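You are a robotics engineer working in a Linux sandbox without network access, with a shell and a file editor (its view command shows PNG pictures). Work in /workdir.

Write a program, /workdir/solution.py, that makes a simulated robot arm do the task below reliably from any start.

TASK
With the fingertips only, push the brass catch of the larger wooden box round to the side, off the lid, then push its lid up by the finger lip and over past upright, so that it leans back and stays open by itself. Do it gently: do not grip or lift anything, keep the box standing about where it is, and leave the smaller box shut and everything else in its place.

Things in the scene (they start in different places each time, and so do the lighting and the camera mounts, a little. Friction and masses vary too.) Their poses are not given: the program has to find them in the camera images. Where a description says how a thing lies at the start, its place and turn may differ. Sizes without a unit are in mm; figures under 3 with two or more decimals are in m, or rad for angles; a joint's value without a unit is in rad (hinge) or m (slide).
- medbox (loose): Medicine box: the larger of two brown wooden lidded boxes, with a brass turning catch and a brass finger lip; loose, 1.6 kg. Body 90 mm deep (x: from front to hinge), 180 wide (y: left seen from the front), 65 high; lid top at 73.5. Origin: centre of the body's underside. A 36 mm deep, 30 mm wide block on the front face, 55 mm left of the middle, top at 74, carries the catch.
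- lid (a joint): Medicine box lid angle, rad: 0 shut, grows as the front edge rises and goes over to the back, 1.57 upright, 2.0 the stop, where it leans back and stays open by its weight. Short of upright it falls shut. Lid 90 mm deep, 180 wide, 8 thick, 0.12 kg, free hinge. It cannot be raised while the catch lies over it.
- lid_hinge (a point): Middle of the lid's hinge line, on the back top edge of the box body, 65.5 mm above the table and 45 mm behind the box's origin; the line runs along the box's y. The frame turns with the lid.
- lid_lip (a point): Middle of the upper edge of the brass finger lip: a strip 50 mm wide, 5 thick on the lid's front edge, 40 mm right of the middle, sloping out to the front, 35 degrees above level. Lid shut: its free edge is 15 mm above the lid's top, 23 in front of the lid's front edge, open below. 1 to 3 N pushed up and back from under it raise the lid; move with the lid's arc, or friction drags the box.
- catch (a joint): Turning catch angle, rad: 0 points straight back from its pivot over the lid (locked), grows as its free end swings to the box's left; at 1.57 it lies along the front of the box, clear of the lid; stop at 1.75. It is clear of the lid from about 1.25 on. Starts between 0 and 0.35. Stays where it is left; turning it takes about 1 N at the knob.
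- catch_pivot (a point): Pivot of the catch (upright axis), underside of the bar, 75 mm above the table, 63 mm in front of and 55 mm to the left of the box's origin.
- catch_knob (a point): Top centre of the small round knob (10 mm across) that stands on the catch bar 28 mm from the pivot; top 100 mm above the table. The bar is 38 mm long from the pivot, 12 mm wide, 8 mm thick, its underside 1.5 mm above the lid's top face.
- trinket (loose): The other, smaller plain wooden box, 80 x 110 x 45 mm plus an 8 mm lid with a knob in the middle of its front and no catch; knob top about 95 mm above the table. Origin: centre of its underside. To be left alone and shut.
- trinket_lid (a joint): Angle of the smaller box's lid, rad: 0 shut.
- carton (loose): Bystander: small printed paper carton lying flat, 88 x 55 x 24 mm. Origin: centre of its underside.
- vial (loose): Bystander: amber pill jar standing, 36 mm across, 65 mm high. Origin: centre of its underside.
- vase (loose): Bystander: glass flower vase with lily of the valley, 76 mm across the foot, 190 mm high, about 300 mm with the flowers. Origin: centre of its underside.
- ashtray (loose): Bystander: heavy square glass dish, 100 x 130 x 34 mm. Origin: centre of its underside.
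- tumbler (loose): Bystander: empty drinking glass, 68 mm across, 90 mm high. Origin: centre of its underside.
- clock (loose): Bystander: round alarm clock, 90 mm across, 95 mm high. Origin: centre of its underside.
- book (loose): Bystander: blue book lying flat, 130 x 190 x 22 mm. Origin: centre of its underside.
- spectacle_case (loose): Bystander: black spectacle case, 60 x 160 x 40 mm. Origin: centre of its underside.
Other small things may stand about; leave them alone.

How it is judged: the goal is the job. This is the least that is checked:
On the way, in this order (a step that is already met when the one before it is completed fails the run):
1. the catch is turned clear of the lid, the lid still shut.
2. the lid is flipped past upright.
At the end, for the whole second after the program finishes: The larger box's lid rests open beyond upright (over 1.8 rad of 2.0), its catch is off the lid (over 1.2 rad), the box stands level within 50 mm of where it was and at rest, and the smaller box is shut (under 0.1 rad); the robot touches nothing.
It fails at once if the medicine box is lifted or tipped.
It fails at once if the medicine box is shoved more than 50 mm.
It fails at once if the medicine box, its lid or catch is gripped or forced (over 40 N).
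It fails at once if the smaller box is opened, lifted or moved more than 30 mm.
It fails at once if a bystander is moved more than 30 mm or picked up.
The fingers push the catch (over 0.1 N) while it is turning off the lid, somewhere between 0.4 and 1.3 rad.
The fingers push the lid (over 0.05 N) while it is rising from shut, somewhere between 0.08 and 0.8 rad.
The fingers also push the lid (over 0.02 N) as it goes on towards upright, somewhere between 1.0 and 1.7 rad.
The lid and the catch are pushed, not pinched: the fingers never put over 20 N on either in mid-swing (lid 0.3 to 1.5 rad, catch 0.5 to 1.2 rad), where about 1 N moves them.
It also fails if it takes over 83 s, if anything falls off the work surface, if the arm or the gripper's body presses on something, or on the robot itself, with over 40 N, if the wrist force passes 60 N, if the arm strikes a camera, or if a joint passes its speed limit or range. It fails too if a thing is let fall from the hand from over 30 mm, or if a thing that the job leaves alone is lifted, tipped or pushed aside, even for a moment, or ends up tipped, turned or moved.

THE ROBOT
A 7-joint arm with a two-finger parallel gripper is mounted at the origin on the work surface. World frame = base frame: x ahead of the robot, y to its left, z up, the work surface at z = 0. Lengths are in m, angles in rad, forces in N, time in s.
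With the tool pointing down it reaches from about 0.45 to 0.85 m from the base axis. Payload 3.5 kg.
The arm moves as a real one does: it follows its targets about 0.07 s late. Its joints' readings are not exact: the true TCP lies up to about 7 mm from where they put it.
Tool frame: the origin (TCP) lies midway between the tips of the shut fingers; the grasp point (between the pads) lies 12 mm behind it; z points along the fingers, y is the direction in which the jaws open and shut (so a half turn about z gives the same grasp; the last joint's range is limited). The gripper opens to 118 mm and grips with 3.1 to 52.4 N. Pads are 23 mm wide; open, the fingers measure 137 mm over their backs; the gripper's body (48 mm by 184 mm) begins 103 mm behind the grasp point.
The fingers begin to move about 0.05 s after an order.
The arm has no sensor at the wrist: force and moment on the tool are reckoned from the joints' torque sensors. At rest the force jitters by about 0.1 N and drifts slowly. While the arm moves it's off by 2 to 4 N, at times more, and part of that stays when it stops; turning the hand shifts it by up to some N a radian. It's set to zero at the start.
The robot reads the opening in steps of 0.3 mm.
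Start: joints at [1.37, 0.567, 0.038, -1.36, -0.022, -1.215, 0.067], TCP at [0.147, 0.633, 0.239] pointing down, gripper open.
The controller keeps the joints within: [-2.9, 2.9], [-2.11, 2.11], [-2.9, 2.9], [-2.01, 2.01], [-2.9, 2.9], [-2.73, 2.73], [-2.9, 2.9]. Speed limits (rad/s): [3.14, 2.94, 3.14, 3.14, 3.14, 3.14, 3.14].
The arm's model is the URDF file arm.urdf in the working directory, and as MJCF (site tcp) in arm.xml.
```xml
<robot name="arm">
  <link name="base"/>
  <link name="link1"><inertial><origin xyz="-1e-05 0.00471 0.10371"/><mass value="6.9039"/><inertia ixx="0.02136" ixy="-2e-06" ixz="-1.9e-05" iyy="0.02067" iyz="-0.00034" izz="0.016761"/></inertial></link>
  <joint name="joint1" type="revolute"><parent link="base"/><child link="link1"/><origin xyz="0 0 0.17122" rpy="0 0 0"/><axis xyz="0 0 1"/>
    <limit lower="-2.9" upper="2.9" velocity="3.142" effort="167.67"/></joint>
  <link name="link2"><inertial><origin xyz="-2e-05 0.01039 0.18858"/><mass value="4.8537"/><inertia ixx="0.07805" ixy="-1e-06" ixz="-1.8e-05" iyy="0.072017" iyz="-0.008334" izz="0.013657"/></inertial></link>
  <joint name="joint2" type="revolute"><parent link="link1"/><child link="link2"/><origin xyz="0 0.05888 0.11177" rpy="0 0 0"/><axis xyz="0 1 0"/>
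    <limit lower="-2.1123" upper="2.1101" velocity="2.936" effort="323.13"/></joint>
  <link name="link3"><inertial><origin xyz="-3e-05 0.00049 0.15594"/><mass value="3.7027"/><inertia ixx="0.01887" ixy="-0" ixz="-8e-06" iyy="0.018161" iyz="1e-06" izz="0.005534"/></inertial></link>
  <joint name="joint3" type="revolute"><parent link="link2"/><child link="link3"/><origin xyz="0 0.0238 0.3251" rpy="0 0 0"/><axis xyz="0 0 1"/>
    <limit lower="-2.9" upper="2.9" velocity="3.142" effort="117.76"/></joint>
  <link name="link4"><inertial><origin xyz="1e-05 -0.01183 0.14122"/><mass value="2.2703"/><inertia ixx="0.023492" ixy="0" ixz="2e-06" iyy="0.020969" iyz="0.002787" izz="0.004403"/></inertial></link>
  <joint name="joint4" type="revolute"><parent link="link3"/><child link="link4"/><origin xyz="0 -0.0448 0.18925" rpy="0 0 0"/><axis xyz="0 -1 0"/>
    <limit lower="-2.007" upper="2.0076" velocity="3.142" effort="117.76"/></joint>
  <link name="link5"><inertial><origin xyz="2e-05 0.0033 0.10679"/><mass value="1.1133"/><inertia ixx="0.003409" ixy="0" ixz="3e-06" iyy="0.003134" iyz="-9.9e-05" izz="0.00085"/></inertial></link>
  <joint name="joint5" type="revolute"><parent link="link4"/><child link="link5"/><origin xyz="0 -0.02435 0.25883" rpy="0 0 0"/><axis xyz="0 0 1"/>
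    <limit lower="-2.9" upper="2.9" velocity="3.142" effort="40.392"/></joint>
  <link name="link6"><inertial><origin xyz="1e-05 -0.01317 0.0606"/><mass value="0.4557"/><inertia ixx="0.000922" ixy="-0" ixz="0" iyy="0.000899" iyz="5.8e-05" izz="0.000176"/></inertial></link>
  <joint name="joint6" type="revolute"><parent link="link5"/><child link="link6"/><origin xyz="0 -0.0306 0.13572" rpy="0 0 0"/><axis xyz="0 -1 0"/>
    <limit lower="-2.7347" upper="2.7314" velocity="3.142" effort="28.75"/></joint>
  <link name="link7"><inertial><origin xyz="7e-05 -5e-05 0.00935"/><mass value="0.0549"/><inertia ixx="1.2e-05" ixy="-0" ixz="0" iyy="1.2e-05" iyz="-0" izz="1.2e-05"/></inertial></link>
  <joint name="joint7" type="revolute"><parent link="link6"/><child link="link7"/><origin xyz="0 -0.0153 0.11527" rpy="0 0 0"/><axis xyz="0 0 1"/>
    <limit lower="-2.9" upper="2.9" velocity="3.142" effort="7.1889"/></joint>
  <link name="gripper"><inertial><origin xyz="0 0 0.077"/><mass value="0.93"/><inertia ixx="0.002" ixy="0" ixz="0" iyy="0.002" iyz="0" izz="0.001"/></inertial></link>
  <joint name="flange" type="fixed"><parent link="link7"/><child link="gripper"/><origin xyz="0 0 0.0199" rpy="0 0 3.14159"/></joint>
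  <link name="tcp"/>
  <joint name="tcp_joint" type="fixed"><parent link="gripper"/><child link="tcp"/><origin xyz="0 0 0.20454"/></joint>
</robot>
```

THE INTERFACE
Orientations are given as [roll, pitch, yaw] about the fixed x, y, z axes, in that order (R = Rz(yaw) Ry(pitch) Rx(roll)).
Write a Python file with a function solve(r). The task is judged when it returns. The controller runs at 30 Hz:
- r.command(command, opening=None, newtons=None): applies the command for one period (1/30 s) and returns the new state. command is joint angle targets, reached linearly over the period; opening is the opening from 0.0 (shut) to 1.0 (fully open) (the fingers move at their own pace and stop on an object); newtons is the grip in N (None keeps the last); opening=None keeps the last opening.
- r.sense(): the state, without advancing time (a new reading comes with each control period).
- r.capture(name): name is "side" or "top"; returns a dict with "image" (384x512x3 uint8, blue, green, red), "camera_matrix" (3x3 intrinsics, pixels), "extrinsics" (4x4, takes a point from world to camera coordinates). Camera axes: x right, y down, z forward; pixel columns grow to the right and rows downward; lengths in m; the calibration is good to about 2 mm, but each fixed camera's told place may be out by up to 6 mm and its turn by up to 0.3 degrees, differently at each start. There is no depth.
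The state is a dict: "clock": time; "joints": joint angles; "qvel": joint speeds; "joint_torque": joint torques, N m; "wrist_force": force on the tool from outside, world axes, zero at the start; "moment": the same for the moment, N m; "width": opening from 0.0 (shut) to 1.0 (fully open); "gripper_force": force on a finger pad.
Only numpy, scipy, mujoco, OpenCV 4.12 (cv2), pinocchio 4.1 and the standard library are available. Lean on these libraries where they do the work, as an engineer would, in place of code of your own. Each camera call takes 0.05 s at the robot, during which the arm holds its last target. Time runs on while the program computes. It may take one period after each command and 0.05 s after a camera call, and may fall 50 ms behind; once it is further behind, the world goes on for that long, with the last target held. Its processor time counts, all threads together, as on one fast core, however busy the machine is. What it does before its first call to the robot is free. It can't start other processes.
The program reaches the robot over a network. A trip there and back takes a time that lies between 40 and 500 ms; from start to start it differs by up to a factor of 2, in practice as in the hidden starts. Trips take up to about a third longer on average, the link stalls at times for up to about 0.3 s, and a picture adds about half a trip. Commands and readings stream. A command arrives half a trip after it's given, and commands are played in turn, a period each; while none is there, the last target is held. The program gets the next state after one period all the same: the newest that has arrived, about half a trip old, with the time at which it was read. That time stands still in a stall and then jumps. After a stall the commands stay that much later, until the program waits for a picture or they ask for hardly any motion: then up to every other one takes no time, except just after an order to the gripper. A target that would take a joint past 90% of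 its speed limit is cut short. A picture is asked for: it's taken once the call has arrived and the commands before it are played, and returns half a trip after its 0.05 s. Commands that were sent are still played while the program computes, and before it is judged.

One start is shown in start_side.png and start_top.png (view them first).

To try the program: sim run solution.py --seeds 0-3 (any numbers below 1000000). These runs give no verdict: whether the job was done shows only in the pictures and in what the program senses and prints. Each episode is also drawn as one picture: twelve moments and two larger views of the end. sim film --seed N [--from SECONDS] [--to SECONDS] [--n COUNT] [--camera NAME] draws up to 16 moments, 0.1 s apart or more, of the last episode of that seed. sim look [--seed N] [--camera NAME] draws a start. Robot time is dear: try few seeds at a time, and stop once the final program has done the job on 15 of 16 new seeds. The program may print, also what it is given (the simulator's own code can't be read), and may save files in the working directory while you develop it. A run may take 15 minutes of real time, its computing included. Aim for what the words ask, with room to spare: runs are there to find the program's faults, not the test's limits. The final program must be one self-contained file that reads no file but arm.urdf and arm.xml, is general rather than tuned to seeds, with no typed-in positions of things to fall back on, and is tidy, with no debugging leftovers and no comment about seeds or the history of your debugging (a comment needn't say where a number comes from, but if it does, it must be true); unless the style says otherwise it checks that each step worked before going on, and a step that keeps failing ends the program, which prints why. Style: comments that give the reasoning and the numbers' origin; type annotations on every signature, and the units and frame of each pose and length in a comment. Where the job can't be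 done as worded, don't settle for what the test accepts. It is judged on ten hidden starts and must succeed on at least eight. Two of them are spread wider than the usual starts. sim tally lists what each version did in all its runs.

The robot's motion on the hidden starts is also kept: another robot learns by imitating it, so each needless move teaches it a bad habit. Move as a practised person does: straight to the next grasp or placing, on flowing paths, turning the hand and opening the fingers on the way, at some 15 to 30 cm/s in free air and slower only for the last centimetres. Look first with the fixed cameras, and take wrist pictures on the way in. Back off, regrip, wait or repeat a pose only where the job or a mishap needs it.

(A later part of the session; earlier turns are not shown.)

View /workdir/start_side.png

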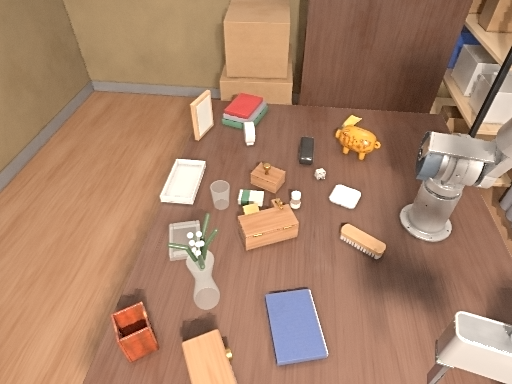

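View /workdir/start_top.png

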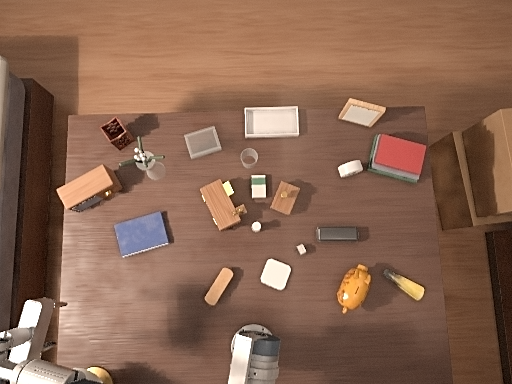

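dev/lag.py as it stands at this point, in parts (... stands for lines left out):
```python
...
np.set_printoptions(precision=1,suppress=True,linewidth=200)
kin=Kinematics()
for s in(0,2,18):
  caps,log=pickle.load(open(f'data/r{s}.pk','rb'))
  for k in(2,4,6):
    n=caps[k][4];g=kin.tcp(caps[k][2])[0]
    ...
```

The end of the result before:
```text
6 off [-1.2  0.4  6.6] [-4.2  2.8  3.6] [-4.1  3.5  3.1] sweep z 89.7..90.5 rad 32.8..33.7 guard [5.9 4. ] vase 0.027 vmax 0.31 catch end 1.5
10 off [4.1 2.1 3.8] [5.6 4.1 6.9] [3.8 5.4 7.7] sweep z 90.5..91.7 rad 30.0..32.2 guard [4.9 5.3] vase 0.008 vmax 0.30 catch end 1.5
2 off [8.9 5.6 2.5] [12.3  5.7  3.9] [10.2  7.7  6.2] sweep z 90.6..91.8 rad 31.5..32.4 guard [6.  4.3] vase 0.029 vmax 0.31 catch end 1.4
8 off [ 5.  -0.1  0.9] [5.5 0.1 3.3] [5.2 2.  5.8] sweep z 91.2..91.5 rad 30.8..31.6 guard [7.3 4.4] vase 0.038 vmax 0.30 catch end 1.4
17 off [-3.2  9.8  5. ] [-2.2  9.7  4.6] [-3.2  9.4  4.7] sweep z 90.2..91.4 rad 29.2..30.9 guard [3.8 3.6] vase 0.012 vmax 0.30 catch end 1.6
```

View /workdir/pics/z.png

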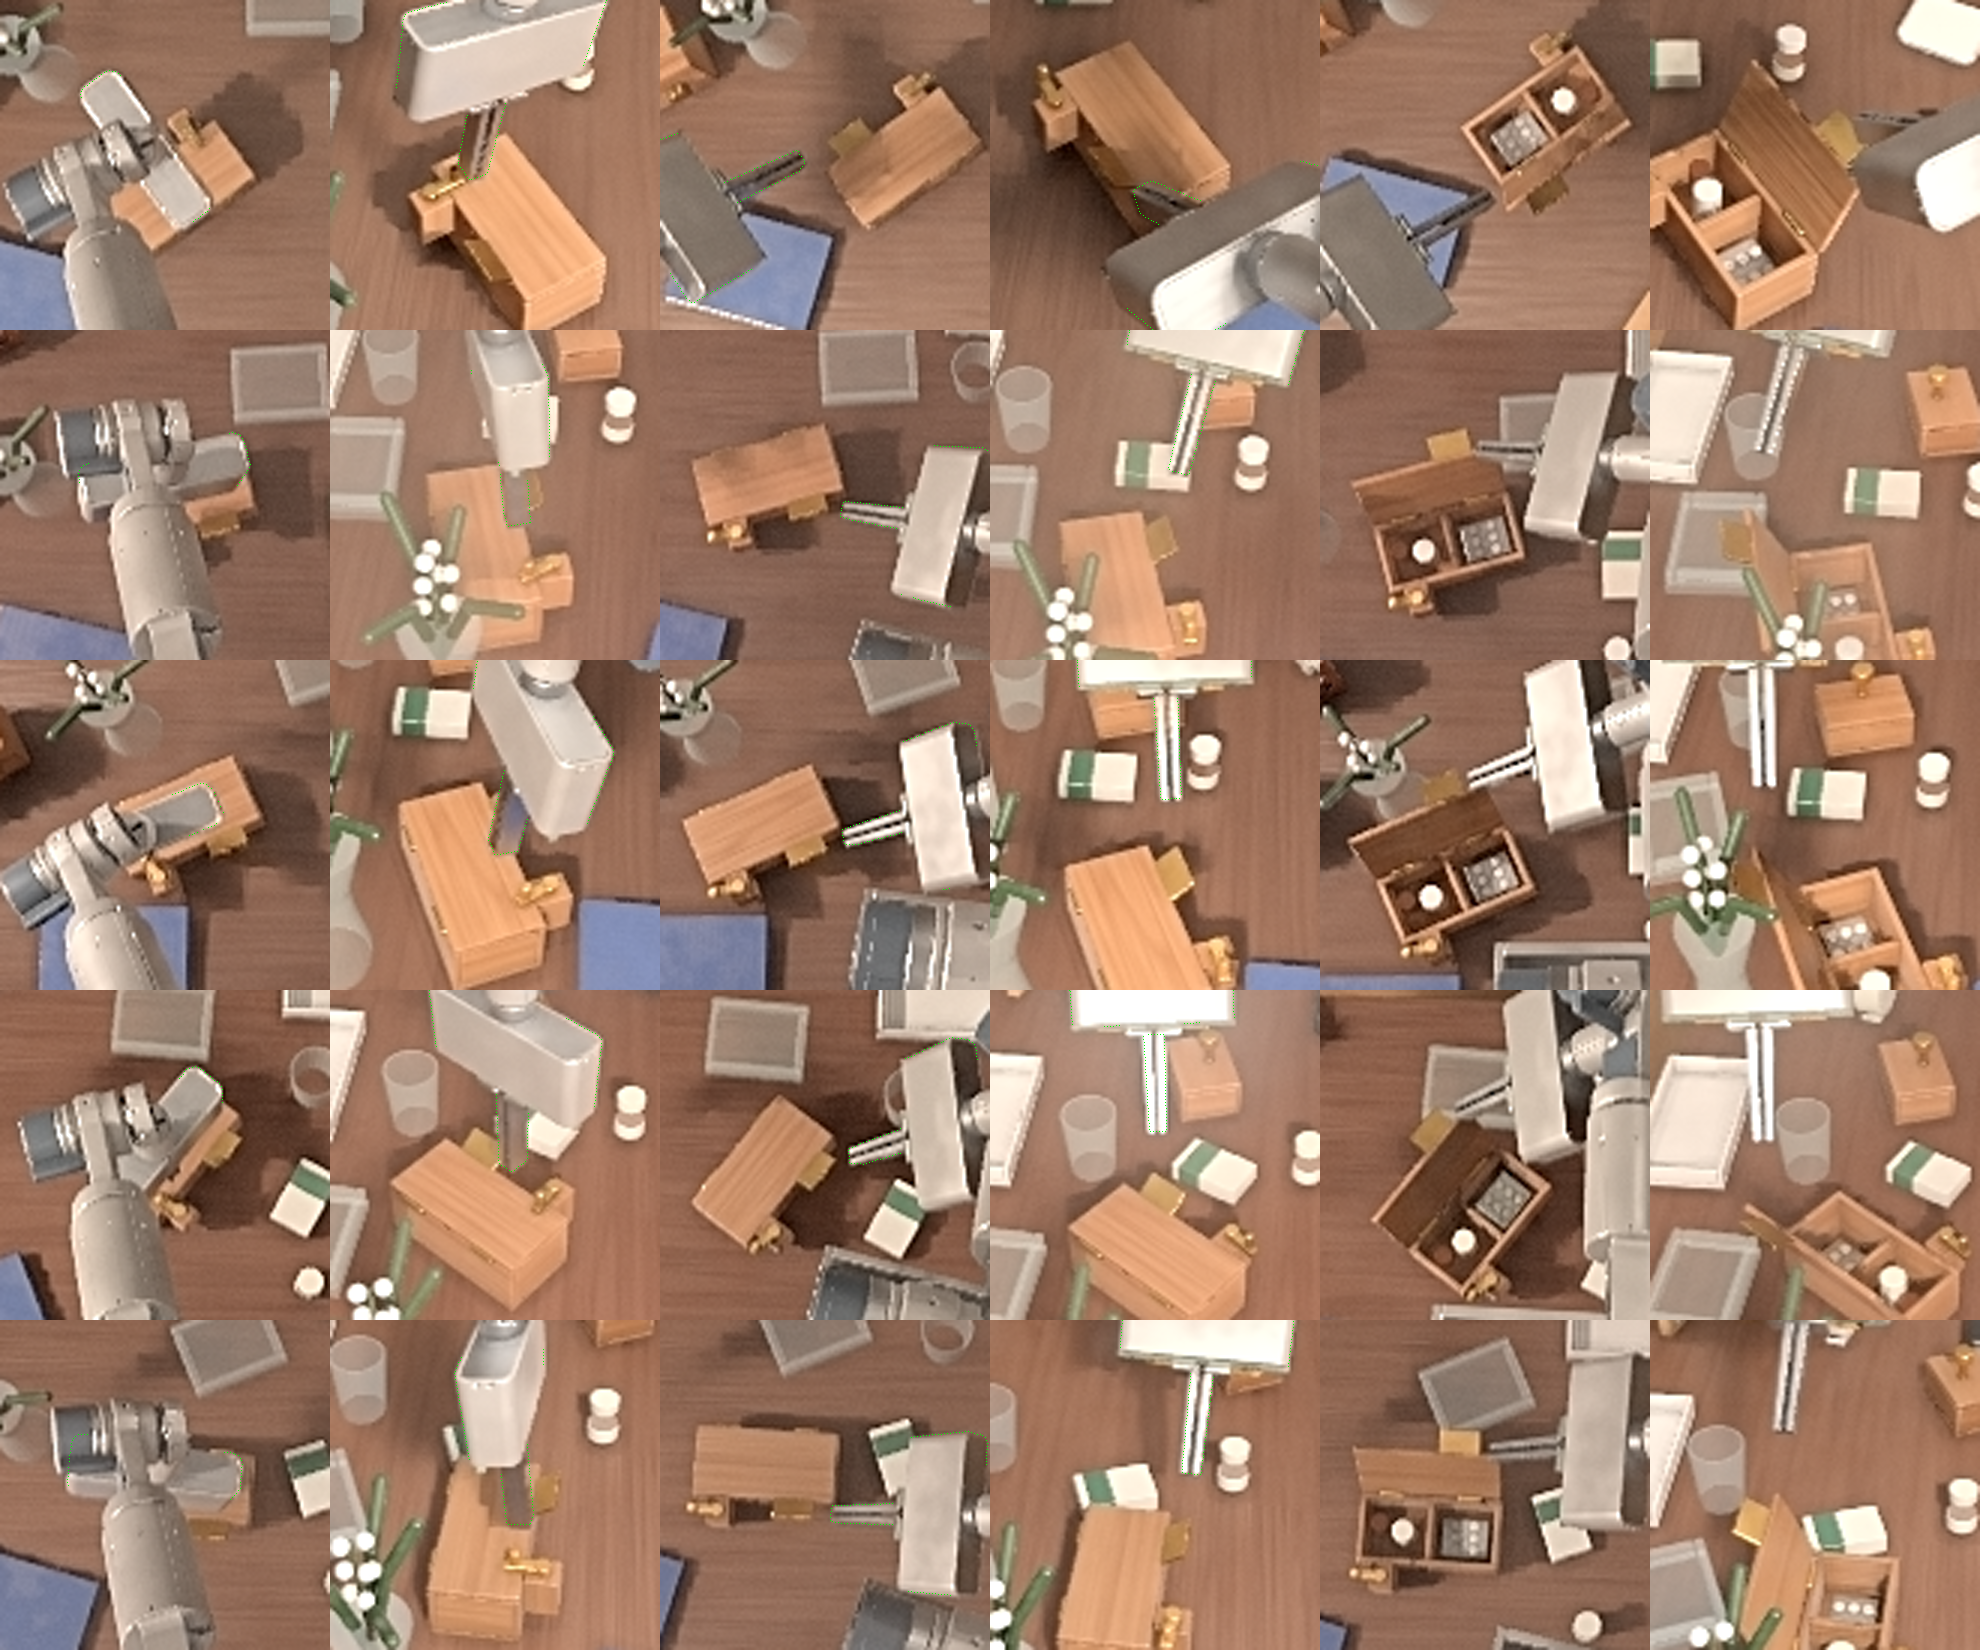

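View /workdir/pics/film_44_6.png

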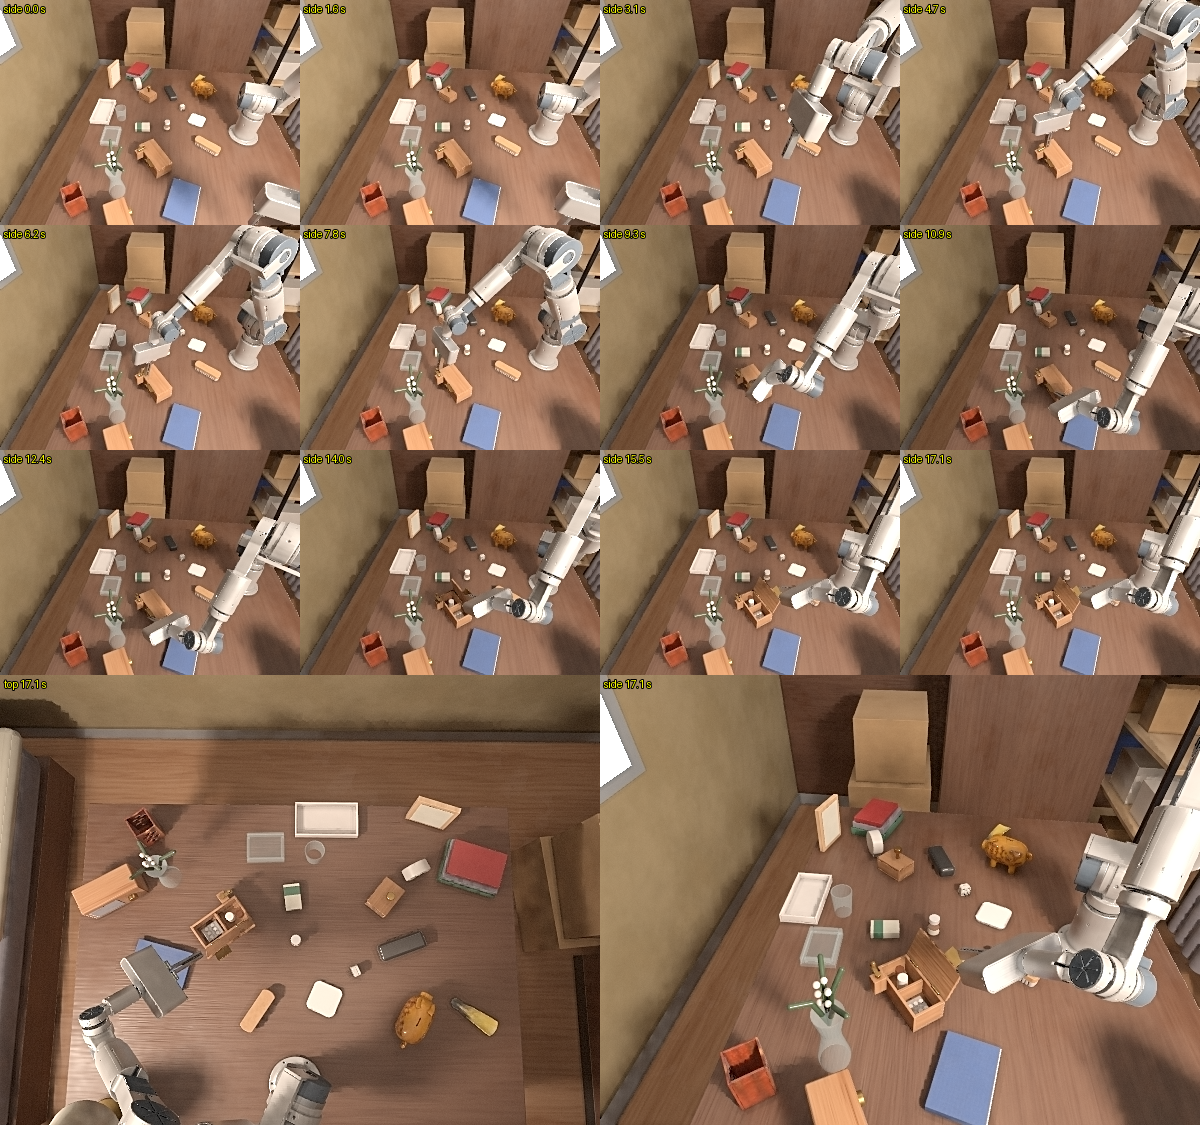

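```bash
cd /workdir; python3 - <<'E'
s=open('solution.py').read()
def rep(a,b):
    global s
    assert a in s,a
    s=s.replace(a,b)
def between(a,b,new):
    global s
    i=s.index(a);j=s.index(b,i);s=s[:i]+new+s[j:]
between("    def links(","    def reach(",'''    def links(self, q: Array) -> list[Capsule]:
        """The arm from shoulder to flange, with the drums of its elbow and wrist."""
        self.tcp(q)
        ends = self.data.xpos[2:].copy()
        capsules = list(zip(ends[:-1], ends[1:], self.LINK_RADII))
        for joint, back, forth, radius in self.DRUMS:
            anchor, axis = self.data.xanchor[joint], self.data.xaxis[joint]
            capsules.append((anchor - back * axis, anchor + forth * axis, radius))
        return capsules

''')
rep("    LINK_RADII = (0.085, 0.075, 0.065, 0.058, 0.05, 0.04)\n","""    LINK_RADII = (0.085, 0.075, 0.065, 0.058, 0.05, 0.04)
    # Likewise the drums: joint index, reach back and forth along its axis (m), radius (m).
    DRUMS = ((3, 0.05, 0.05, 0.08), (5, 0.05, 0.035, 0.05))
""")
s=s.replace("list(self.kin.links(q))","self.kin.links(q)").replace("Sequence[tuple[Array, Array, float]]","Sequence[Capsule]")
rep("Shot = dict","Capsule = tuple[Array, Array, float]  # Two ends (m, world) and a radius (m).\nShot = dict")
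between("# Things to keep clear of (m).","VASE_HEIGHT = ",'''# Things to keep clear of (m). The listed bystanders but the vase are at most 0.095 high; a few
# other things look taller. The vase is 0.04 in radius up to 0.19, and in the pictures its
# leaves spread to 0.075 above that. Both radii have 0.015 added for the error in finding it.
CLUTTER_ODDS = ((0.10, 0.11, 0.15), (1.0, 0.3, 0.0))  # heights, weight of a thing reaching them
''')
rep('''        """Which points (m, world) may lie in a bystander: both cameras see a thing there."""''','''        """How likely (0 to 1) points (m, world) lie in a thing: both cameras must see one there."""''')
rep("return seen[0] & seen[1] & (points[:, 2] < CLUTTER_HEIGHT)","return (seen[0] & seen[1]) * np.interp(points[:, 2], *CLUTTER_ODDS)")
open('solution.py','w').write(s)
E
cat > dev/ov2.py <<'E'
import sys,pickle;sys.path.insert(0,'/workdir')
from solution import *
kin=Kinematics();ims=[]
for s in(17,2,6):
    caps,log=pickle.load(open(f'data/r{s}.pk','rb'));sc=Scene([caps[0][1],caps[1][1]],kin)
    for k in(2,3,4,5):
        im=caps[k][1]['image'].copy();m=sc.behind_robot(sc.cameras[k%2],caps[k][2]);cv2.drawContours(im,cv2.findContours(m,0,1)[0],-1,(0,255,0));ims.append(im)
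cv2.imwrite('pics/z.png',np.vstack([np.hstack(ims[i*4:i*4+4]) for i in range(3)]))
o=[]
for s in range(24):
    d=pickle.load(open(f'data/s{s}.pk','rb'));sc=Scene([d['top'],d['side']],kin);I=[d[n]['image'] for n in('top','side')]
    f=lambda b:np.mean([straightness(g,(pn:=c.outline([b.points(p) for p in SHUT_BOX]))[0]+align(colour(i,WOOD),*pn),pn[1]).mean() for c,g,i in zip(sc.cameras,sc.backdrop,I)])
    o.append((f(sc.box),max(f(Box(b.origin,b.yaw+t+u)) for b in box_candidates(sc.cameras[0],I[0]) if np.linalg.norm(b.origin-sc.box.origin)>.08 for t in(0,np.pi) for u in(-.07,0,.07))))
print(np.round(o,2).T)
E
python3 dev/ov2.py; cat solution.py; awk 'length>104' solution.py
```

View /workdir/pics/z.png

```text
[[0.76 0.54 0.74 0.64 0.69 0.71 0.54 0.63 0.7  0.69 0.5  0.49 0.65 0.63
  0.71 0.55 0.61 0.58 0.66 0.67 0.72 0.66 0.63 0.63]
 [0.14 0.1  0.13 0.12 0.25 0.15 0.2  0.1  0.14 0.19 0.17 0.22 0.15 0.14
  0.16 0.17 0.18 0.15 0.14 0.11 0.23 0.13 0.17 0.26]]
"""Open the medicine box with shut fingertips: swing its catch aside, then tip its lid over.

The box is found by fitting its outline in both fixed cameras. Camera and joint errors
together can put the fingertips over 10 mm off, and the gap under the lip allows about 5, so
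just before each push the hand is found in the same two cameras and the push is shifted by
the difference. Errors that box and hand share in a picture then cancel.

Units are m, rad, N and s; picture coordinates are in pixels (column, row). Frames:
  world  the robot's base; z up, z = 0 on the table.
  box    origin under the middle of the body; x from front to hinge, y to the left, z up.
  tool   origin at the TCP; z along the fingers, y along the jaws' travel.
A hand pose is six numbers, world frame unless stated: the TCP's x, y, z (m); the x and y of
the rotation vector that tilts the hand from pointing straight down (rad); and its spin about
the vertical before that tilt (rad). Interpolating these turns the hand a chosen way round.
"""
import itertools
from dataclasses import dataclass
from typing import Any, Iterator, Sequence

import cv2
import mujoco
import numpy as np
from numpy.typing import ArrayLike
from scipy.ndimage import convolve1d

Array = np.ndarray
Capsule = tuple[Array, Array, float]  # Two ends (m, world) and a radius (m).
Shot = dict[str, Array]  # What r.capture returns, and the "joints" read with it.
cv2.setNumThreads(1)  # All threads' processor time counts, so more threads gain nothing.


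class Failure(Exception):
    """The job cannot go on; the message says why."""


# ---------------------------------------------------------------- shapes

def turn(rotvec: ArrayLike) -> Array:
    """Rotation matrix of a rotation vector (rad)."""
    return cv2.Rodrigues(np.asarray(rotvec, float))[0]


def lattice(*axes: ArrayLike) -> Array:
    """All combinations of the given coordinates, one point per row."""
    return np.array(list(itertools.product(*axes)), float)


def rounded_section(half_x: float, half_y: float, z: float) -> Array:
    """Rim of a cross-section of the gripper's housing, whose corners are round (m, tool)."""
    radius = 0.012
    angles = (np.arange(16) + 0.5) * np.pi / 8
    rim = np.c_[np.cos(angles), np.sin(angles)]
    return np.c_[np.sign(rim) * [half_x - radius, half_y - radius] + radius * rim, np.full(16, z)]


UP = np.array([0.0, 0.0, 1.0])

# The medicine box (m, box frame), from the task's description. Only the underside of the
# catch's block (28 mm) is not given there; it was fitted in pictures.
LID_TOP = 0.0735
FRONT = -0.045
HINGE = np.array([0.045, 0.0, 0.0655])
PIVOT = np.array([-0.063, 0.055, 0.075])
KNOB_ARM, KNOB_RADIUS = 0.028, 0.005
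BODY = lattice((FRONT, 0.045), (-0.09, 0.09), (0.0, HINGE[2]))
LID = lattice((FRONT, 0.045), (-0.09, 0.09), (HINGE[2], LID_TOP))
BLOCK = lattice((-0.081, FRONT), (0.04, 0.07), (0.028, 0.074))
LIP_EDGE = np.array([-0.068, -0.04, 0.0885])
LIP_SLOPE = turn([0.0, np.radians(35), 0.0])
LIP = lattice((0.0, 0.028), (-0.025, 0.025), (-0.005, 0.0)) @ LIP_SLOPE.T + LIP_EDGE
LIP_UNDERSIDE = (lattice(np.linspace(0, 0.028, 8), np.linspace(-0.025, 0.025, 26), [-0.005])
                 @ LIP_SLOPE.T + LIP_EDGE)
LID_UNDERSIDE = lattice(np.linspace(FRONT, FRONT + 0.03, 11), np.linspace(-0.09, 0.0, 46), [HINGE[2]])
SHUT_BOX = (np.vstack([BODY, LID]), BLOCK, LIP)

# The shut gripper (m, tool frame). The tip's 23 x 19 mm and the housing's 48 x 184 mm are
# given; lengths, taper and corner radius were measured in close-up pictures.
TIP_X, TIP_Y = 0.0115, 0.0095
FINGERS = np.vstack([lattice((-TIP_X, TIP_X), (-TIP_Y, TIP_Y), [0.0]),
                     lattice((-TIP_X, TIP_X), (-0.0115, 0.0115), [-0.108])])
HOUSING = np.vstack([rounded_section(0.0215, 0.090, -0.121), rounded_section(0.024, 0.092, -0.203)])
HAND_HULL = np.vstack([FINGERS, lattice((-0.024, 0.024), np.linspace(-0.09, 0.09, 5), (-0.12, -0.2))])
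SLIDES = lattice((-0.02, 0.02), (-0.088, 0.088), (-0.112, -0.118))  # Too mottled to fit on.

# Things to keep clear of (m). The listed bystanders but the vase are at most 0.095 high; a few
# other things look taller. The vase is 0.04 in radius up to 0.19, and in the pictures its
# leaves spread to 0.075 above that. Both radii have 0.015 added for the error in finding it.
CLUTTER_ODDS = ((0.10, 0.11, 0.15), (1.0, 0.3, 0.0))  # heights, weight of a thing reaching them
VASE_HEIGHT = 0.31
VASE_PROFILE = ((0.18, 0.25), (0.055, 0.09))  # heights, radii

# How far (m, an axis) the hand may be from its place as the cameras see it, going by the
# stated joint and camera errors; and how much that changes once it has been measured nearby.
HAND_SPREAD, HAND_DRIFT = 0.007, 0.004

# Speeds of the TCP (m/s) and of the fastest joint (rad/s, about half the limit).
FREE_SPEED, NEAR_SPEED, PUSH_SPEED, JOINT_SPEED = 0.29, 0.16, 0.06, 1.5
PERIOD = 1 / 30
GRIP = 10.0        # N: keeps the fingers together under a push of a few N.
FORCE_GUARD = 15.0  # N: pushes take 1 to 3, the moving arm's estimate is off by 2 to 4 or more.
ATTEMPTS = 3       # One takes about 20 s of the 83 allowed.
# What counts as done in the pictures (rad): the catch from 1.25 on, the lid from 1.9 on.
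CATCH_CLEAR, LID_OPEN = 1.22, 1.85


def hand_rotation(pose: Array) -> Array:
    """Tool axes, as columns, of a hand pose (in the pose's own frame)."""
    return turn([pose[3], pose[4], 0.0]) @ turn(pose[5] * UP) @ np.diag([1.0, -1.0, -1.0])


def lid_turned(points: Array, angle: float) -> Array:
    """Points fixed to the shut lid (m, box frame), with the lid opened by angle (rad)."""
    return (points - HINGE) @ turn([0.0, angle, 0.0]).T + HINGE


@dataclass
class Box:
    """Where the medicine box stands: origin (m, world) and yaw (rad, about world z)."""
    origin: Array
    yaw: float

    def points(self, points: Array) -> Array:
        """Points (m) from the box frame to the world."""
        return points @ turn(self.yaw * UP).T + self.origin

    def poses(self, poses: Array) -> Array:
        """Rows of hand poses from the box frame to the world."""
        tilts = poses[:, 3:5] @ turn(self.yaw * UP)[:2, :2].T
        return np.c_[self.points(poses[:, :3]), tilts, poses[:, 5] + self.yaw]


# ---------------------------------------------------------------- kinematics

class Kinematics:
    """The arm's model. Joint vectors are in rad, results in m, world frame."""

    # Radii (m) that enclose the links from the shoulder to the flange, judged from pictures.
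    LINK_RADII = (0.085, 0.075, 0.065, 0.058, 0.05, 0.04)
    # Likewise the drums: joint index, reach back and forth along its axis (m), radius (m).
    DRUMS = ((3, 0.05, 0.05, 0.08), (5, 0.05, 0.035, 0.05))

    def __init__(self) -> None:
        self.model = mujoco.MjModel.from_xml_path("arm.xml")
        self.data = mujoco.MjData(self.model)
        # Joints 4 and 6 stay on the start's side of their straight (singular) positions;
        # joint 6 also stops short of folding the hand onto the forearm. Joint 7 is left
        # free here, because the hand's symmetry lets the planner pick its half turn.
        self.low = np.array([-2.8, -2.0, -2.8, -1.98, -2.8, -2.35, -np.inf])
        self.high = np.array([2.8, 2.0, 2.8, -0.3, 2.8, -0.2, np.inf])

    def tcp(self, q: Array) -> tuple[Array, Array]:
        """Position and axes of the tool frame."""
        self.data.qpos[:] = q
        mujoco.mj_kinematics(self.model, self.data)
        return self.data.site_xpos[0].copy(), self.data.site_xmat[0].reshape(3, 3).copy()

    def hand(self, q: Array, points: Array) -> Array:
        """Points (m) from the tool frame to the world."""
        position, axes = self.tcp(q)
        return points @ axes.T + position

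    def links(self, q: Array) -> list[Capsule]:
        """The arm from shoulder to flange, with the drums of its elbow and wrist."""
        self.tcp(q)
        ends = self.data.xpos[2:].copy()
        capsules = list(zip(ends[:-1], ends[1:], self.LINK_RADII))
        for joint, back, forth, radius in self.DRUMS:
            anchor, axis = self.data.xanchor[joint], self.data.xaxis[joint]
            capsules.append((anchor - back * axis, anchor + forth * axis, radius))
        return capsules

    def reach(self, pose: Array, q: Array, slack: float) -> Array | None:
        """Joints near q for a hand pose, by damped least squares; None if it is out of reach.

        At a joint's limit the hand's attitude may give way by slack (rad); its place may not.
        """
        goal = hand_rotation(pose)
        jacobian = np.zeros((6, 7))
        priority = np.array([1.0, 1.0, 1.0, 0.03, 0.03, 0.03])
        # Sparing joint 3 keeps the elbow in one upright plane; joint 7 does all the spinning.
        mobility = np.array([1.0, 1.0, 0.15, 1.0, 1.0, 1.0, 30.0])
        for _ in range(25):
            position, axes = self.tcp(q)
            error = np.r_[pose[:3] - position, cv2.Rodrigues(goal @ axes.T)[0][:, 0]]
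            mujoco.mj_comPos(self.model, self.data)
            mujoco.mj_jacSite(self.model, self.data, jacobian[:3], jacobian[3:], 0)
            rows, free = jacobian * priority[:, None], mobility
            for _ in range(2):  # Again without any joint that would go on past its limit.
                step = (rows * free).T @ np.linalg.solve((rows * free) @ rows.T + 1e-6 * np.eye(6),
                                                         priority * error)
                blocked = ((q <= self.low) & (step < 0)) | ((q >= self.high) & (step > 0))
                if not blocked.any():
                    break
                free = free * ~blocked
            if np.abs(step).max() < 2e-4:
                break
            q = np.clip(q + step * min(1.0, 0.5 / np.abs(step).max()), self.low, self.high)
        return q if np.abs(error[:3]).max() < 5e-4 and np.abs(error[3:]).max() < slack else None

    def trace(self, poses: Array, q: Array, slack: float = 0.005) -> Array | None:
        """Joints for each of a run of hand poses, starting near q; None if one is out of reach."""
        path = []
        for pose in poses:
            q = self.reach(pose, q, slack)
            if q is None:
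                return None
            path.append(q)
        return np.array(path)


# ---------------------------------------------------------------- seeing

def sample(picture: Array, pixels: Array) -> Array:
    """Bilinear values of a one-channel picture at an (..., n, 2) array of pixel positions."""
    where = pixels.astype(np.float32).reshape(-1, *pixels.shape[-2:])
    values = cv2.remap(picture, where, None, cv2.INTER_LINEAR, borderMode=cv2.BORDER_REPLICATE)
    return values.reshape(pixels.shape[:-1])


class Camera:
    """A fixed camera's projection from the world (m) to pixels."""

    def __init__(self, shot: Shot) -> None:
        self.matrix = shot["camera_matrix"] @ shot["extrinsics"][:3]
        self.focal = shot["camera_matrix"][0, 0]
        self.shape = shot["image"].shape[:2]

    def project(self, points: Array) -> Array:
        """Pixel positions of world points."""
        rays = points @ self.matrix[:, :3].T + self.matrix[:, 3]
        return rays[..., :2] / rays[..., 2:]

    def at_height(self, pixel: Array, z: float) -> Array:
        """The world point at height z (m) that is seen at a pixel."""
        homography = np.c_[self.matrix[:, :2], self.matrix[:, 3] + z * self.matrix[:, 2]]
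        x, y, scale = np.linalg.solve(homography, [*pixel, 1.0])
        return np.array([x / scale, y / scale, z])

    def jacobian(self, point: Array) -> Array:
        """Pixels per m that a world point's image moves with the point (2 x 3)."""
        return (self.project(point + 1e-3 * np.eye(3)) - self.project(point)).T / 1e-3

    def register(self, point: Array, shift: Array) -> None:
        """Move the camera across its line of sight so that point's image moves by shift."""
        self.matrix[:, 3] += self.matrix[:, :3] @ np.linalg.pinv(self.jacobian(point)) @ shift

    def cover(self, parts: Sequence[Array],
              capsules: Sequence[Capsule] = ()) -> Array:
        """Mask, 1 where convex parts (corner points) or capsules are seen (m, world)."""
        mask = np.zeros(self.shape, np.uint8)
        for part in parts:
            cv2.fillConvexPoly(mask, cv2.convexHull(np.int32(self.project(part) * 16)), 1, shift=4)
        for start, end, radius in capsules:
            ends = np.array([start, end])
            depth = (ends @ self.matrix[2, :3] + self.matrix[2, 3]).min()
            cv2.line(mask, *np.int32(self.project(ends).round()).tolist(), 1,
                     int(2 * radius * self.focal / depth))
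        return mask

    def outline(self, parts: Sequence[Array], hidden: Array | None = None) -> tuple[Array, Array]:
        """Points a pixel apart on the joint outline of convex parts, and outward normals."""
        sides = []
        for part in parts:
            corners = cv2.convexHull(self.project(part).astype(np.float32))[:, 0]
            edges = np.roll(corners, -1, axis=0) - corners
            lengths = np.linalg.norm(edges, axis=1)
            sides.append((corners, edges[:, ::-1] * [1, -1] / lengths[:, None], lengths))
        points, normals = [], []
        for own, (corners, outward, lengths) in enumerate(sides):
            starts = np.r_[0.0, np.cumsum(lengths)]
            along = np.arange(0.5, starts[-1])
            edge = np.searchsorted(starts, along) - 1
            normal = outward[edge]
            point = corners[edge] + normal[:, ::-1] * [-1, 1] * (along - starts[edge])[:, None]
            free = np.ones(len(point), bool) if hidden is None else sample(hidden, point) == 0
            for other, (vertices, faces, _) in enumerate(sides):
                if other != own:
                    outside = (point + normal) @ faces.T - (faces * vertices).sum(axis=1)
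                    free &= outside.max(axis=1) > 0.3
            points.append(point[free])
            normals.append(normal[free])
        return np.vstack(points), np.vstack(normals)


# Colour measures: weights of blue, green and red, from colours seen in the pictures.
ORANGE = (-1.0, 0.0, 1.0)  # The boxes are more orange than the table, lit or in shade.
WOOD = (-0.55, 0.0, 1.0)   # The same with some brightness, so that a glaring rim counts as box.
BRASS = (-0.62, 1.0, -0.38)  # Brass is yellow; wood, table and greys all give about zero.


def colour(image: Array, weights: Sequence[float]) -> Array:
    """A colour measure of each pixel, blurred just enough to undo the camera's sharpening."""
    return cv2.GaussianBlur(image @ np.float32(weights), (0, 0), 0.6)


def edge_support(measure: Array, points: Array, normals: Array) -> Array:
    """How clearly (-1 to 1) the measure drops outwards across each outline point.
< truncated lines 302-596 >
...owest pose.


def lid_stroke(box: Box, tilt: float, bearing: float) -> Stroke:
    """Slide the slanted fingertips under the lip, then carry them round the hinge.

    tilt and bearing are as in LEANS, in rad. The jaws' axis stays level, which keeps the
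    wide housing high above the table.
    """
    inward = np.array([np.cos(bearing), np.sin(bearing), 0.0])
    level = np.cross(UP, inward)
    attitude = np.r_[-tilt * level[:2], bearing]
    axes = hand_rotation(np.r_[0.0, 0.0, 0.0, attitude])
    along = axes[:, 2]
    upper_edge = TIP_X * axes[:, 0]  # From the TCP to the middle of the tips' upper edge.

    # That edge goes as far in as leaves 9 mm between the fingers and the box's front, and,
    # when it comes from a side, only 14 mm past that end of the lip.
    fingers = lattice((-TIP_X, TIP_X), (-TIP_Y, TIP_Y), np.linspace(-0.06, 0, 13)) @ axes.T - upper_edge
    start = np.array([FRONT - 0.009 - fingers[fingers[:, 2] < 0.02, 0].max(),
                      LIP_EDGE[1] - 0.011 * inward[1], 0.0])
    # It goes low enough for the fingers' upper face to pass 7 mm under all of the lip.
    across, ahead = (LIP_UNDERSIDE - start) @ level, (LIP_UNDERSIDE - start) @ inward
    over = (np.abs(across) < TIP_Y + 0.007) & (ahead < 0.004)
    start[2] = ((LIP_UNDERSIDE[over, 2] + np.minimum(ahead[over], 0.0) / np.tan(tilt)).min()
                - 0.007 / np.sin(tilt))

    outside = start - 0.045 * along
    hover = np.r_[(outside - 0.008 * inward)[:2], 0.13]
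    path = [hover, outside]
    # The arc widens by a few mm, so the tips slide outwards on the lip and friction helps.
    radial = (start - HINGE) * [1, 0, 1]
    for angle in np.linspace(0.0, np.arctan2(-radial[0], radial[2]), 18):
        wider = np.interp(angle, (0.0, 0.4, 1.2, 1.7), (0.0, 0.003, 0.003, 0.006))
        path.append(lid_turned(start + wider * radial / np.linalg.norm(radial), angle))
    # Hinge friction holds the lid for a while past upright, so the tips push on until they meet
    # it where it would be at LID_PUSHED. They keep level: sinking, they could land on its edge.
    underside = lid_turned(np.vstack([LIP_UNDERSIDE, LID_UNDERSIDE]), LID_PUSHED)
    for onward in np.arange(0.0, 0.055, 0.002):
        end = path[-1] + [onward, 0.0, 0.0]
        x, y, z = ((underside - end + upper_edge) @ axes).T
        if np.any((np.abs(x) < TIP_X) & (np.abs(y) < TIP_Y) & (z < 0)):
            break
    path += [(path[-1] + end) / 2, end]
    path.append(path[-1] - 0.04 * along + 0.03 * UP)  # Away from the lid, which falls back.
    poses = np.c_[np.array(path) - upper_edge, np.tile(attitude, (len(path), 1))]
    speeds = [NEAR_SPEED, 0.12, 0.08] + [PUSH_SPEED] * 3 + [0.11] * 15 + [0.08, 0.12]
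    return Stroke(box.poses(poses), np.array(speeds))


@dataclass
class Option:
    """A reachable stroke, its joints (rad, a row a pose) and its cost (lower is better)."""
    stroke: Stroke
    joints: Array
    cost: float

    def half_turns(self) -> Iterator["Option"]:
        """The same stroke with the hand spun by whole half turns, where joint 7 allows."""
        for turns in range(-4, 5):
            joints = self.joints - turns * np.pi * np.eye(7)[6]  # Joint 7's axis points down.
            if np.abs(joints[:, 6]).max() < 2.75:
                poses = self.stroke.poses + turns * np.pi * np.eye(6)[5]
                yield Option(Stroke(poses, self.stroke.speeds), joints, self.cost)


def weigh(scene: Scene, stroke: Stroke, home: Array) -> Option | None:
    """A stroke with the costs that both pushes share; None if it is out of reach."""
    kin = scene.kin
    seed = home.copy()  # The start's posture, swung round to the box, with the stroke's spin.
    seed[0] = np.arctan2(stroke.poses[0, 1], stroke.poses[0, 0])
    axes = kin.tcp(seed)[1]
    seed[6] += np.arctan2(axes[1, 0], axes[0, 0]) - stroke.poses[0, 5]
    joints = kin.trace(stroke.poses, seed)
    if joints is None:
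        return None
    # The stroke will be shifted by the hand's measured offset; 0.06 rad of elbow is 12 mm.
    room = min((joints - kin.low).min(), (kin.high - joints).min())
    cost = 30 * max(0.0, 0.07 - room) + 2 * max(0.0, 0.25 - room)
    cost += scene.vase_cost(joints[::3])
    cost += 800 * max(0.0, scene.hand_uncertainty(joints[0]) - 0.001)
    return Option(stroke, joints, cost)


def catch_options(scene: Scene, home: Array) -> Iterator[Option]:
    """The catch stroke with the hand upright, or tilted a little for reach, view or the vase."""
    pivot = scene.box.points(PIVOT)
    to_box = turn((np.arctan2(pivot[1], pivot[0]) - scene.box.yaw) * UP)[:2, :2]
    # Tilts (rad) about the line from the base to the catch, and away from the base.
    tilts = [(0.0, outward) for outward in (-0.15, 0.0, 0.1, 0.2, 0.3, 0.4)]
    tilts += itertools.product((-0.25, 0.25), (0.0, 0.2))
    for tilt, quarter in itertools.product(tilts, (0, 1)):
        option = weigh(scene, catch_stroke(scene.box, to_box @ tilt, quarter), home)
        if option:
            # Tilt uses up height on the short knob; a finger's back is the tips' wider side.
            option.cost += np.hypot(*tilt) + 6 * np.hypot(*tilt) ** 2 + 0.2 * quarter
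            yield from option.half_turns()


def lid_options(scene: Scene, home: Array) -> Iterator[Option]:
    """The lid stroke at every reachable lean."""
    # The low parts of fingers and housing, grown by 8 mm (m, tool frame).
    skin = np.vstack([lattice((-0.02, 0.0, 0.02), np.linspace(-0.018, 0.018, 5), np.arange(-0.11, 0, 0.007)),
                      lattice((-0.032, 0.032), np.linspace(-0.1, 0.1, 21), (-0.11, -0.13))])
    for tilt, bearing in LEANS:
        option = weigh(scene, lid_stroke(scene.box, *np.radians([tilt, bearing])), home)
        if option:
            # In the model, leans from the front at 50 degrees forgave the most error.
            option.cost += (bearing / 90) ** 2 * (1 + (tilt < 40)) + 0.004 * (tilt - 50) ** 2
            option.cost += 0.25 * scene.occupied(scene.kin.hand(option.joints[UNDER_LIP], skin)).sum()
            views = sum(scene.catch_hidden(camera, option.joints[0]) < 0.1 for camera in scene.cameras)
            option.cost += (5.0, 0.2, 0.0)[views]
            yield from option.half_turns()


def plan(scene: Scene, home: Array) -> tuple[Option, Option]:
    """The best pair of catch and lid strokes, counting the wrist's turning on the way."""
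    pairs = list(itertools.product(catch_options(scene, home), lid_options(scene, home)))
    if not pairs:
        raise Failure("the box stands where the arm cannot reach its catch and lip")

    def cost(pair: tuple[Option, Option]) -> float:
        """Turning between the strokes counts more: there is less way to spread it over."""
        catch, lid = pair
        return (catch.cost + lid.cost + 0.1 * abs(catch.joints[0, 6] - home[6])
                + 0.4 * np.abs(lid.joints[0] - catch.joints[-1]).max())

    # The way from one stroke to the other must miss the vase too. That can only add to a
    # pair's cost, so the search stops at the first pair that is too dear without it.
    best, least = pairs[0], np.inf
    for catch, lid in sorted(pairs, key=cost):
        if cost((catch, lid)) >= least:
            break
        between = np.linspace(catch.joints[-1], lid.joints[0], 6)[1:-1]
        total = cost((catch, lid)) + scene.vase_cost(between)
        if total < least:
            best, least = (catch, lid), total
    return best


def bridge(first: Stroke, hover: Array) -> Stroke:
    """A stroke carried on to a hover pose, in an arch that clears the knob and the lip."""
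    start = first.poses[-1]
    share = np.linspace(0, 1, 13)[1:, None]
    poses = start + share * (hover - start)
    # The spin goes the planned way round, which may be the longer one.
    poses[:, 2:3] += 0.012 * np.sin(np.pi * share)
    return Stroke(np.vstack([first.poses, poses]),
                  np.r_[first.speeds, [NEAR_SPEED] * (len(poses) - 1), PUSH_SPEED])


# ---------------------------------------------------------------- moving

class Arm:
    """Plays joint paths on the robot and keeps track of the last target (rad)."""

    def __init__(self, robot: Any, kin: Kinematics) -> None:
        self.robot, self.kin = robot, kin
        self.home = np.array(robot.sense()["joints"])
        self.q = self.home
        self.friction = np.zeros(7)  # rad of servo error that each joint's friction is worth

    def look(self) -> list[Shot]:
        """Top and side pictures, taken once the commands sent so far have been played."""
        return [{**self.robot.capture(name), "joints": np.array(self.robot.sense()["joints"])}
                for name in ("top", "side")]

    def leads(self, targets: Array) -> Iterator[Array]:
        """What to add (rad) to each target in turn to make up for joint friction.

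        Fitted to logged moves: friction holds joints 1 to 6 back by 0.004 rad, so a reversal
        costs twice that, or 4 mm at the tips. The servo works the error off at 5.5 /s, but
        only while no joint turns faster than about 0.3 rad/s.
        """
        worked_off = self.friction
        for step in np.diff(targets, axis=0, prepend=[self.q]):
            self.friction = np.clip(self.friction + 3 * step, -0.004, 0.004) * (np.arange(7) < 6)
            rate = 5.5 / (1 + (np.abs(step).max() / PERIOD / 0.3) ** 4)
            worked_off = worked_off + rate * PERIOD * (self.friction - worked_off)
            yield self.friction - worked_off

    def play(self, path: Array, speeds: ArrayLike, ease: float, guard: float = np.inf) -> bool:
        """Go through rows of joints at the given TCP speeds (m/s), fingers shutting or shut.

        Averaging the targets over ease (s) gives soft starts, stops and corners. If the force
        on the tool changes by over guard (N), the arm goes back the way it came: False.
        """
        path = np.vstack([self.q, path])
        tips = np.array([self.kin.tcp(q)[0] for q in path])
        spans = np.maximum(np.linalg.norm(np.diff(tips, axis=0), axis=1) / speeds,
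                           np.abs(np.diff(path, axis=0)).max(axis=1) / JOINT_SPEED)
        times = np.r_[0.0, np.cumsum(spans + 1e-6)]
        half = round(ease / PERIOD / 2)
        # Three periods more at the end let the lagging arm arrive before a picture is taken.
        ticks = np.arange(1 - half, times[-1] / PERIOD + half + 3) * PERIOD
        window = np.hanning(2 * half + 1)
        targets = convolve1d(np.column_stack([np.interp(ticks, times, joint) for joint in path.T]),
                             window / window.sum(), axis=0, mode="nearest")
        rest = np.array(self.robot.sense()["wrist_force"])
        for done, lead in enumerate(self.leads(targets)):
            self.q = targets[done]
            fade = min(1.0, (len(targets) - 1 - done) / 5)  # The target that is held has no lead.
            state = self.robot.command(self.q + fade * lead, 0.0, GRIP)
            if np.linalg.norm(state["wrist_force"] - rest) > guard:
                self.play(targets[done::-1], 0.10, ease)
                return False
        return True

    def travel(self, goal: Array, scene: Scene) -> None:
        """Swing round the base to goal joints, in a curve that leaves and arrives from above."""
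        def raised(q: Array, height: float) -> Array:
            """Joints with the shoulder drawn back to lift the TCP to about a height (m)."""
            tip = self.kin.tcp(q)[0]
            return q - np.eye(7)[1] * max(0.0, height - tip[2]) / np.hypot(*tip[:2])

        # The lowest curve that passes the vase by 30 mm, or about as widely as its ends do.
        wanted = min(0.03, scene.vase_gap(self.q) - 0.005, scene.vase_gap(goal) - 0.005)
        s = np.linspace(0, 1, 40)[1:, None]
        for height in (0.24, 0.30, 0.36, 0.44):
            path = ((1 - s) ** 3 * self.q + 3 * s * (1 - s) ** 2 * raised(self.q, height)
                    + 3 * s ** 2 * (1 - s) * raised(goal, height) + s ** 3 * goal)
            if min(scene.vase_gap(q) for q in path[::2]) >= wanted:
                break
        self.play(path, FREE_SPEED, 0.8)

    def push(self, stroke: Stroke, offset: Array) -> bool:
        """Make a stroke from its hover, allowing for the hand's offset (m, world)."""
        path = self.kin.trace(stroke.poses[1:] - np.r_[offset, 0.0, 0.0, 0.0], self.q, slack=0.1)
        if path is None:
            raise Failure("the push is out of reach once the hand's offset is allowed for")
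        return self.play(path, stroke.speeds[1:], 0.35, FORCE_GUARD)


def open_box(arm: Arm) -> None:
    """Do both steps, checking each in pictures, and try again after a miss."""
    scene = Scene(arm.look(), arm.kin)
    catch, lid = plan(scene, arm.home)
    catch_angle = lid_angle = 0.0  # rad, as last seen
    trouble = ""
    for attempt in range(ATTEMPTS):
        if attempt:
            print(f"{trouble}; trying again")
            if lid_angle > 1.0:  # Stuck near upright: push on 8 mm further.
                lid.stroke.poses[-2:, :3] += turn(scene.box.yaw * UP) @ [0.008, 0.0, 0.0]
            else:  # The miss may have shifted the box: step out of the way and find it afresh.
                arm.travel(arm.home, scene)
                scene = Scene(arm.look(), arm.kin)
                catch, lid = plan(scene, arm.home)

        offset, spread = np.zeros(3), HAND_SPREAD
        if catch_angle > CATCH_CLEAR:
            arm.travel(lid.joints[0], scene)
            shots = arm.look()
        else:
            arm.travel(catch.joints[0], scene)
            offset, spread = scene.hand_offset(arm.look(), offset, spread), HAND_DRIFT
            if not arm.push(bridge(catch.stroke, lid.stroke.poses[0]), offset):
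                trouble = "the fingers met too much force at the catch"
                continue
            shots = arm.look()
            catch_angle = scene.catch_angle(shots)
            if catch_angle <= CATCH_CLEAR:
                trouble = f"the catch is not seen clear of the lid ({catch_angle:.2f} rad)"
                continue

        if not arm.push(lid.stroke, scene.hand_offset(shots, offset, spread)):
            trouble = "the fingers met too much force at the lid"
            continue
        lid_angle = scene.lid_angle(arm.look())
        if lid_angle > LID_OPEN:
            print(f"done: catch seen at {catch_angle:.2f} rad, lid at {lid_angle:.1f} rad")
            return
        trouble = f"the lid is not leaning back open ({lid_angle:.1f} rad)"
    raise Failure(f"{trouble}, in the last of {ATTEMPTS} attempts")


def solve(r: Any) -> None:
    """Open the medicine box, or print why not."""
    kin = Kinematics()
    try:
        open_box(Arm(r, kin))
    except Failure as failure:
        print(f"stopped: {failure}")
        hidden = [self.catch_hidden(camera, shot["joints"]) for camera, shot in zip(self.cameras, shots)]
    skin = np.vstack([lattice((-0.02, 0.0, 0.02), np.linspace(-0.018, 0.018, 5), np.arange(-0.11, 0, 0.007)),
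```

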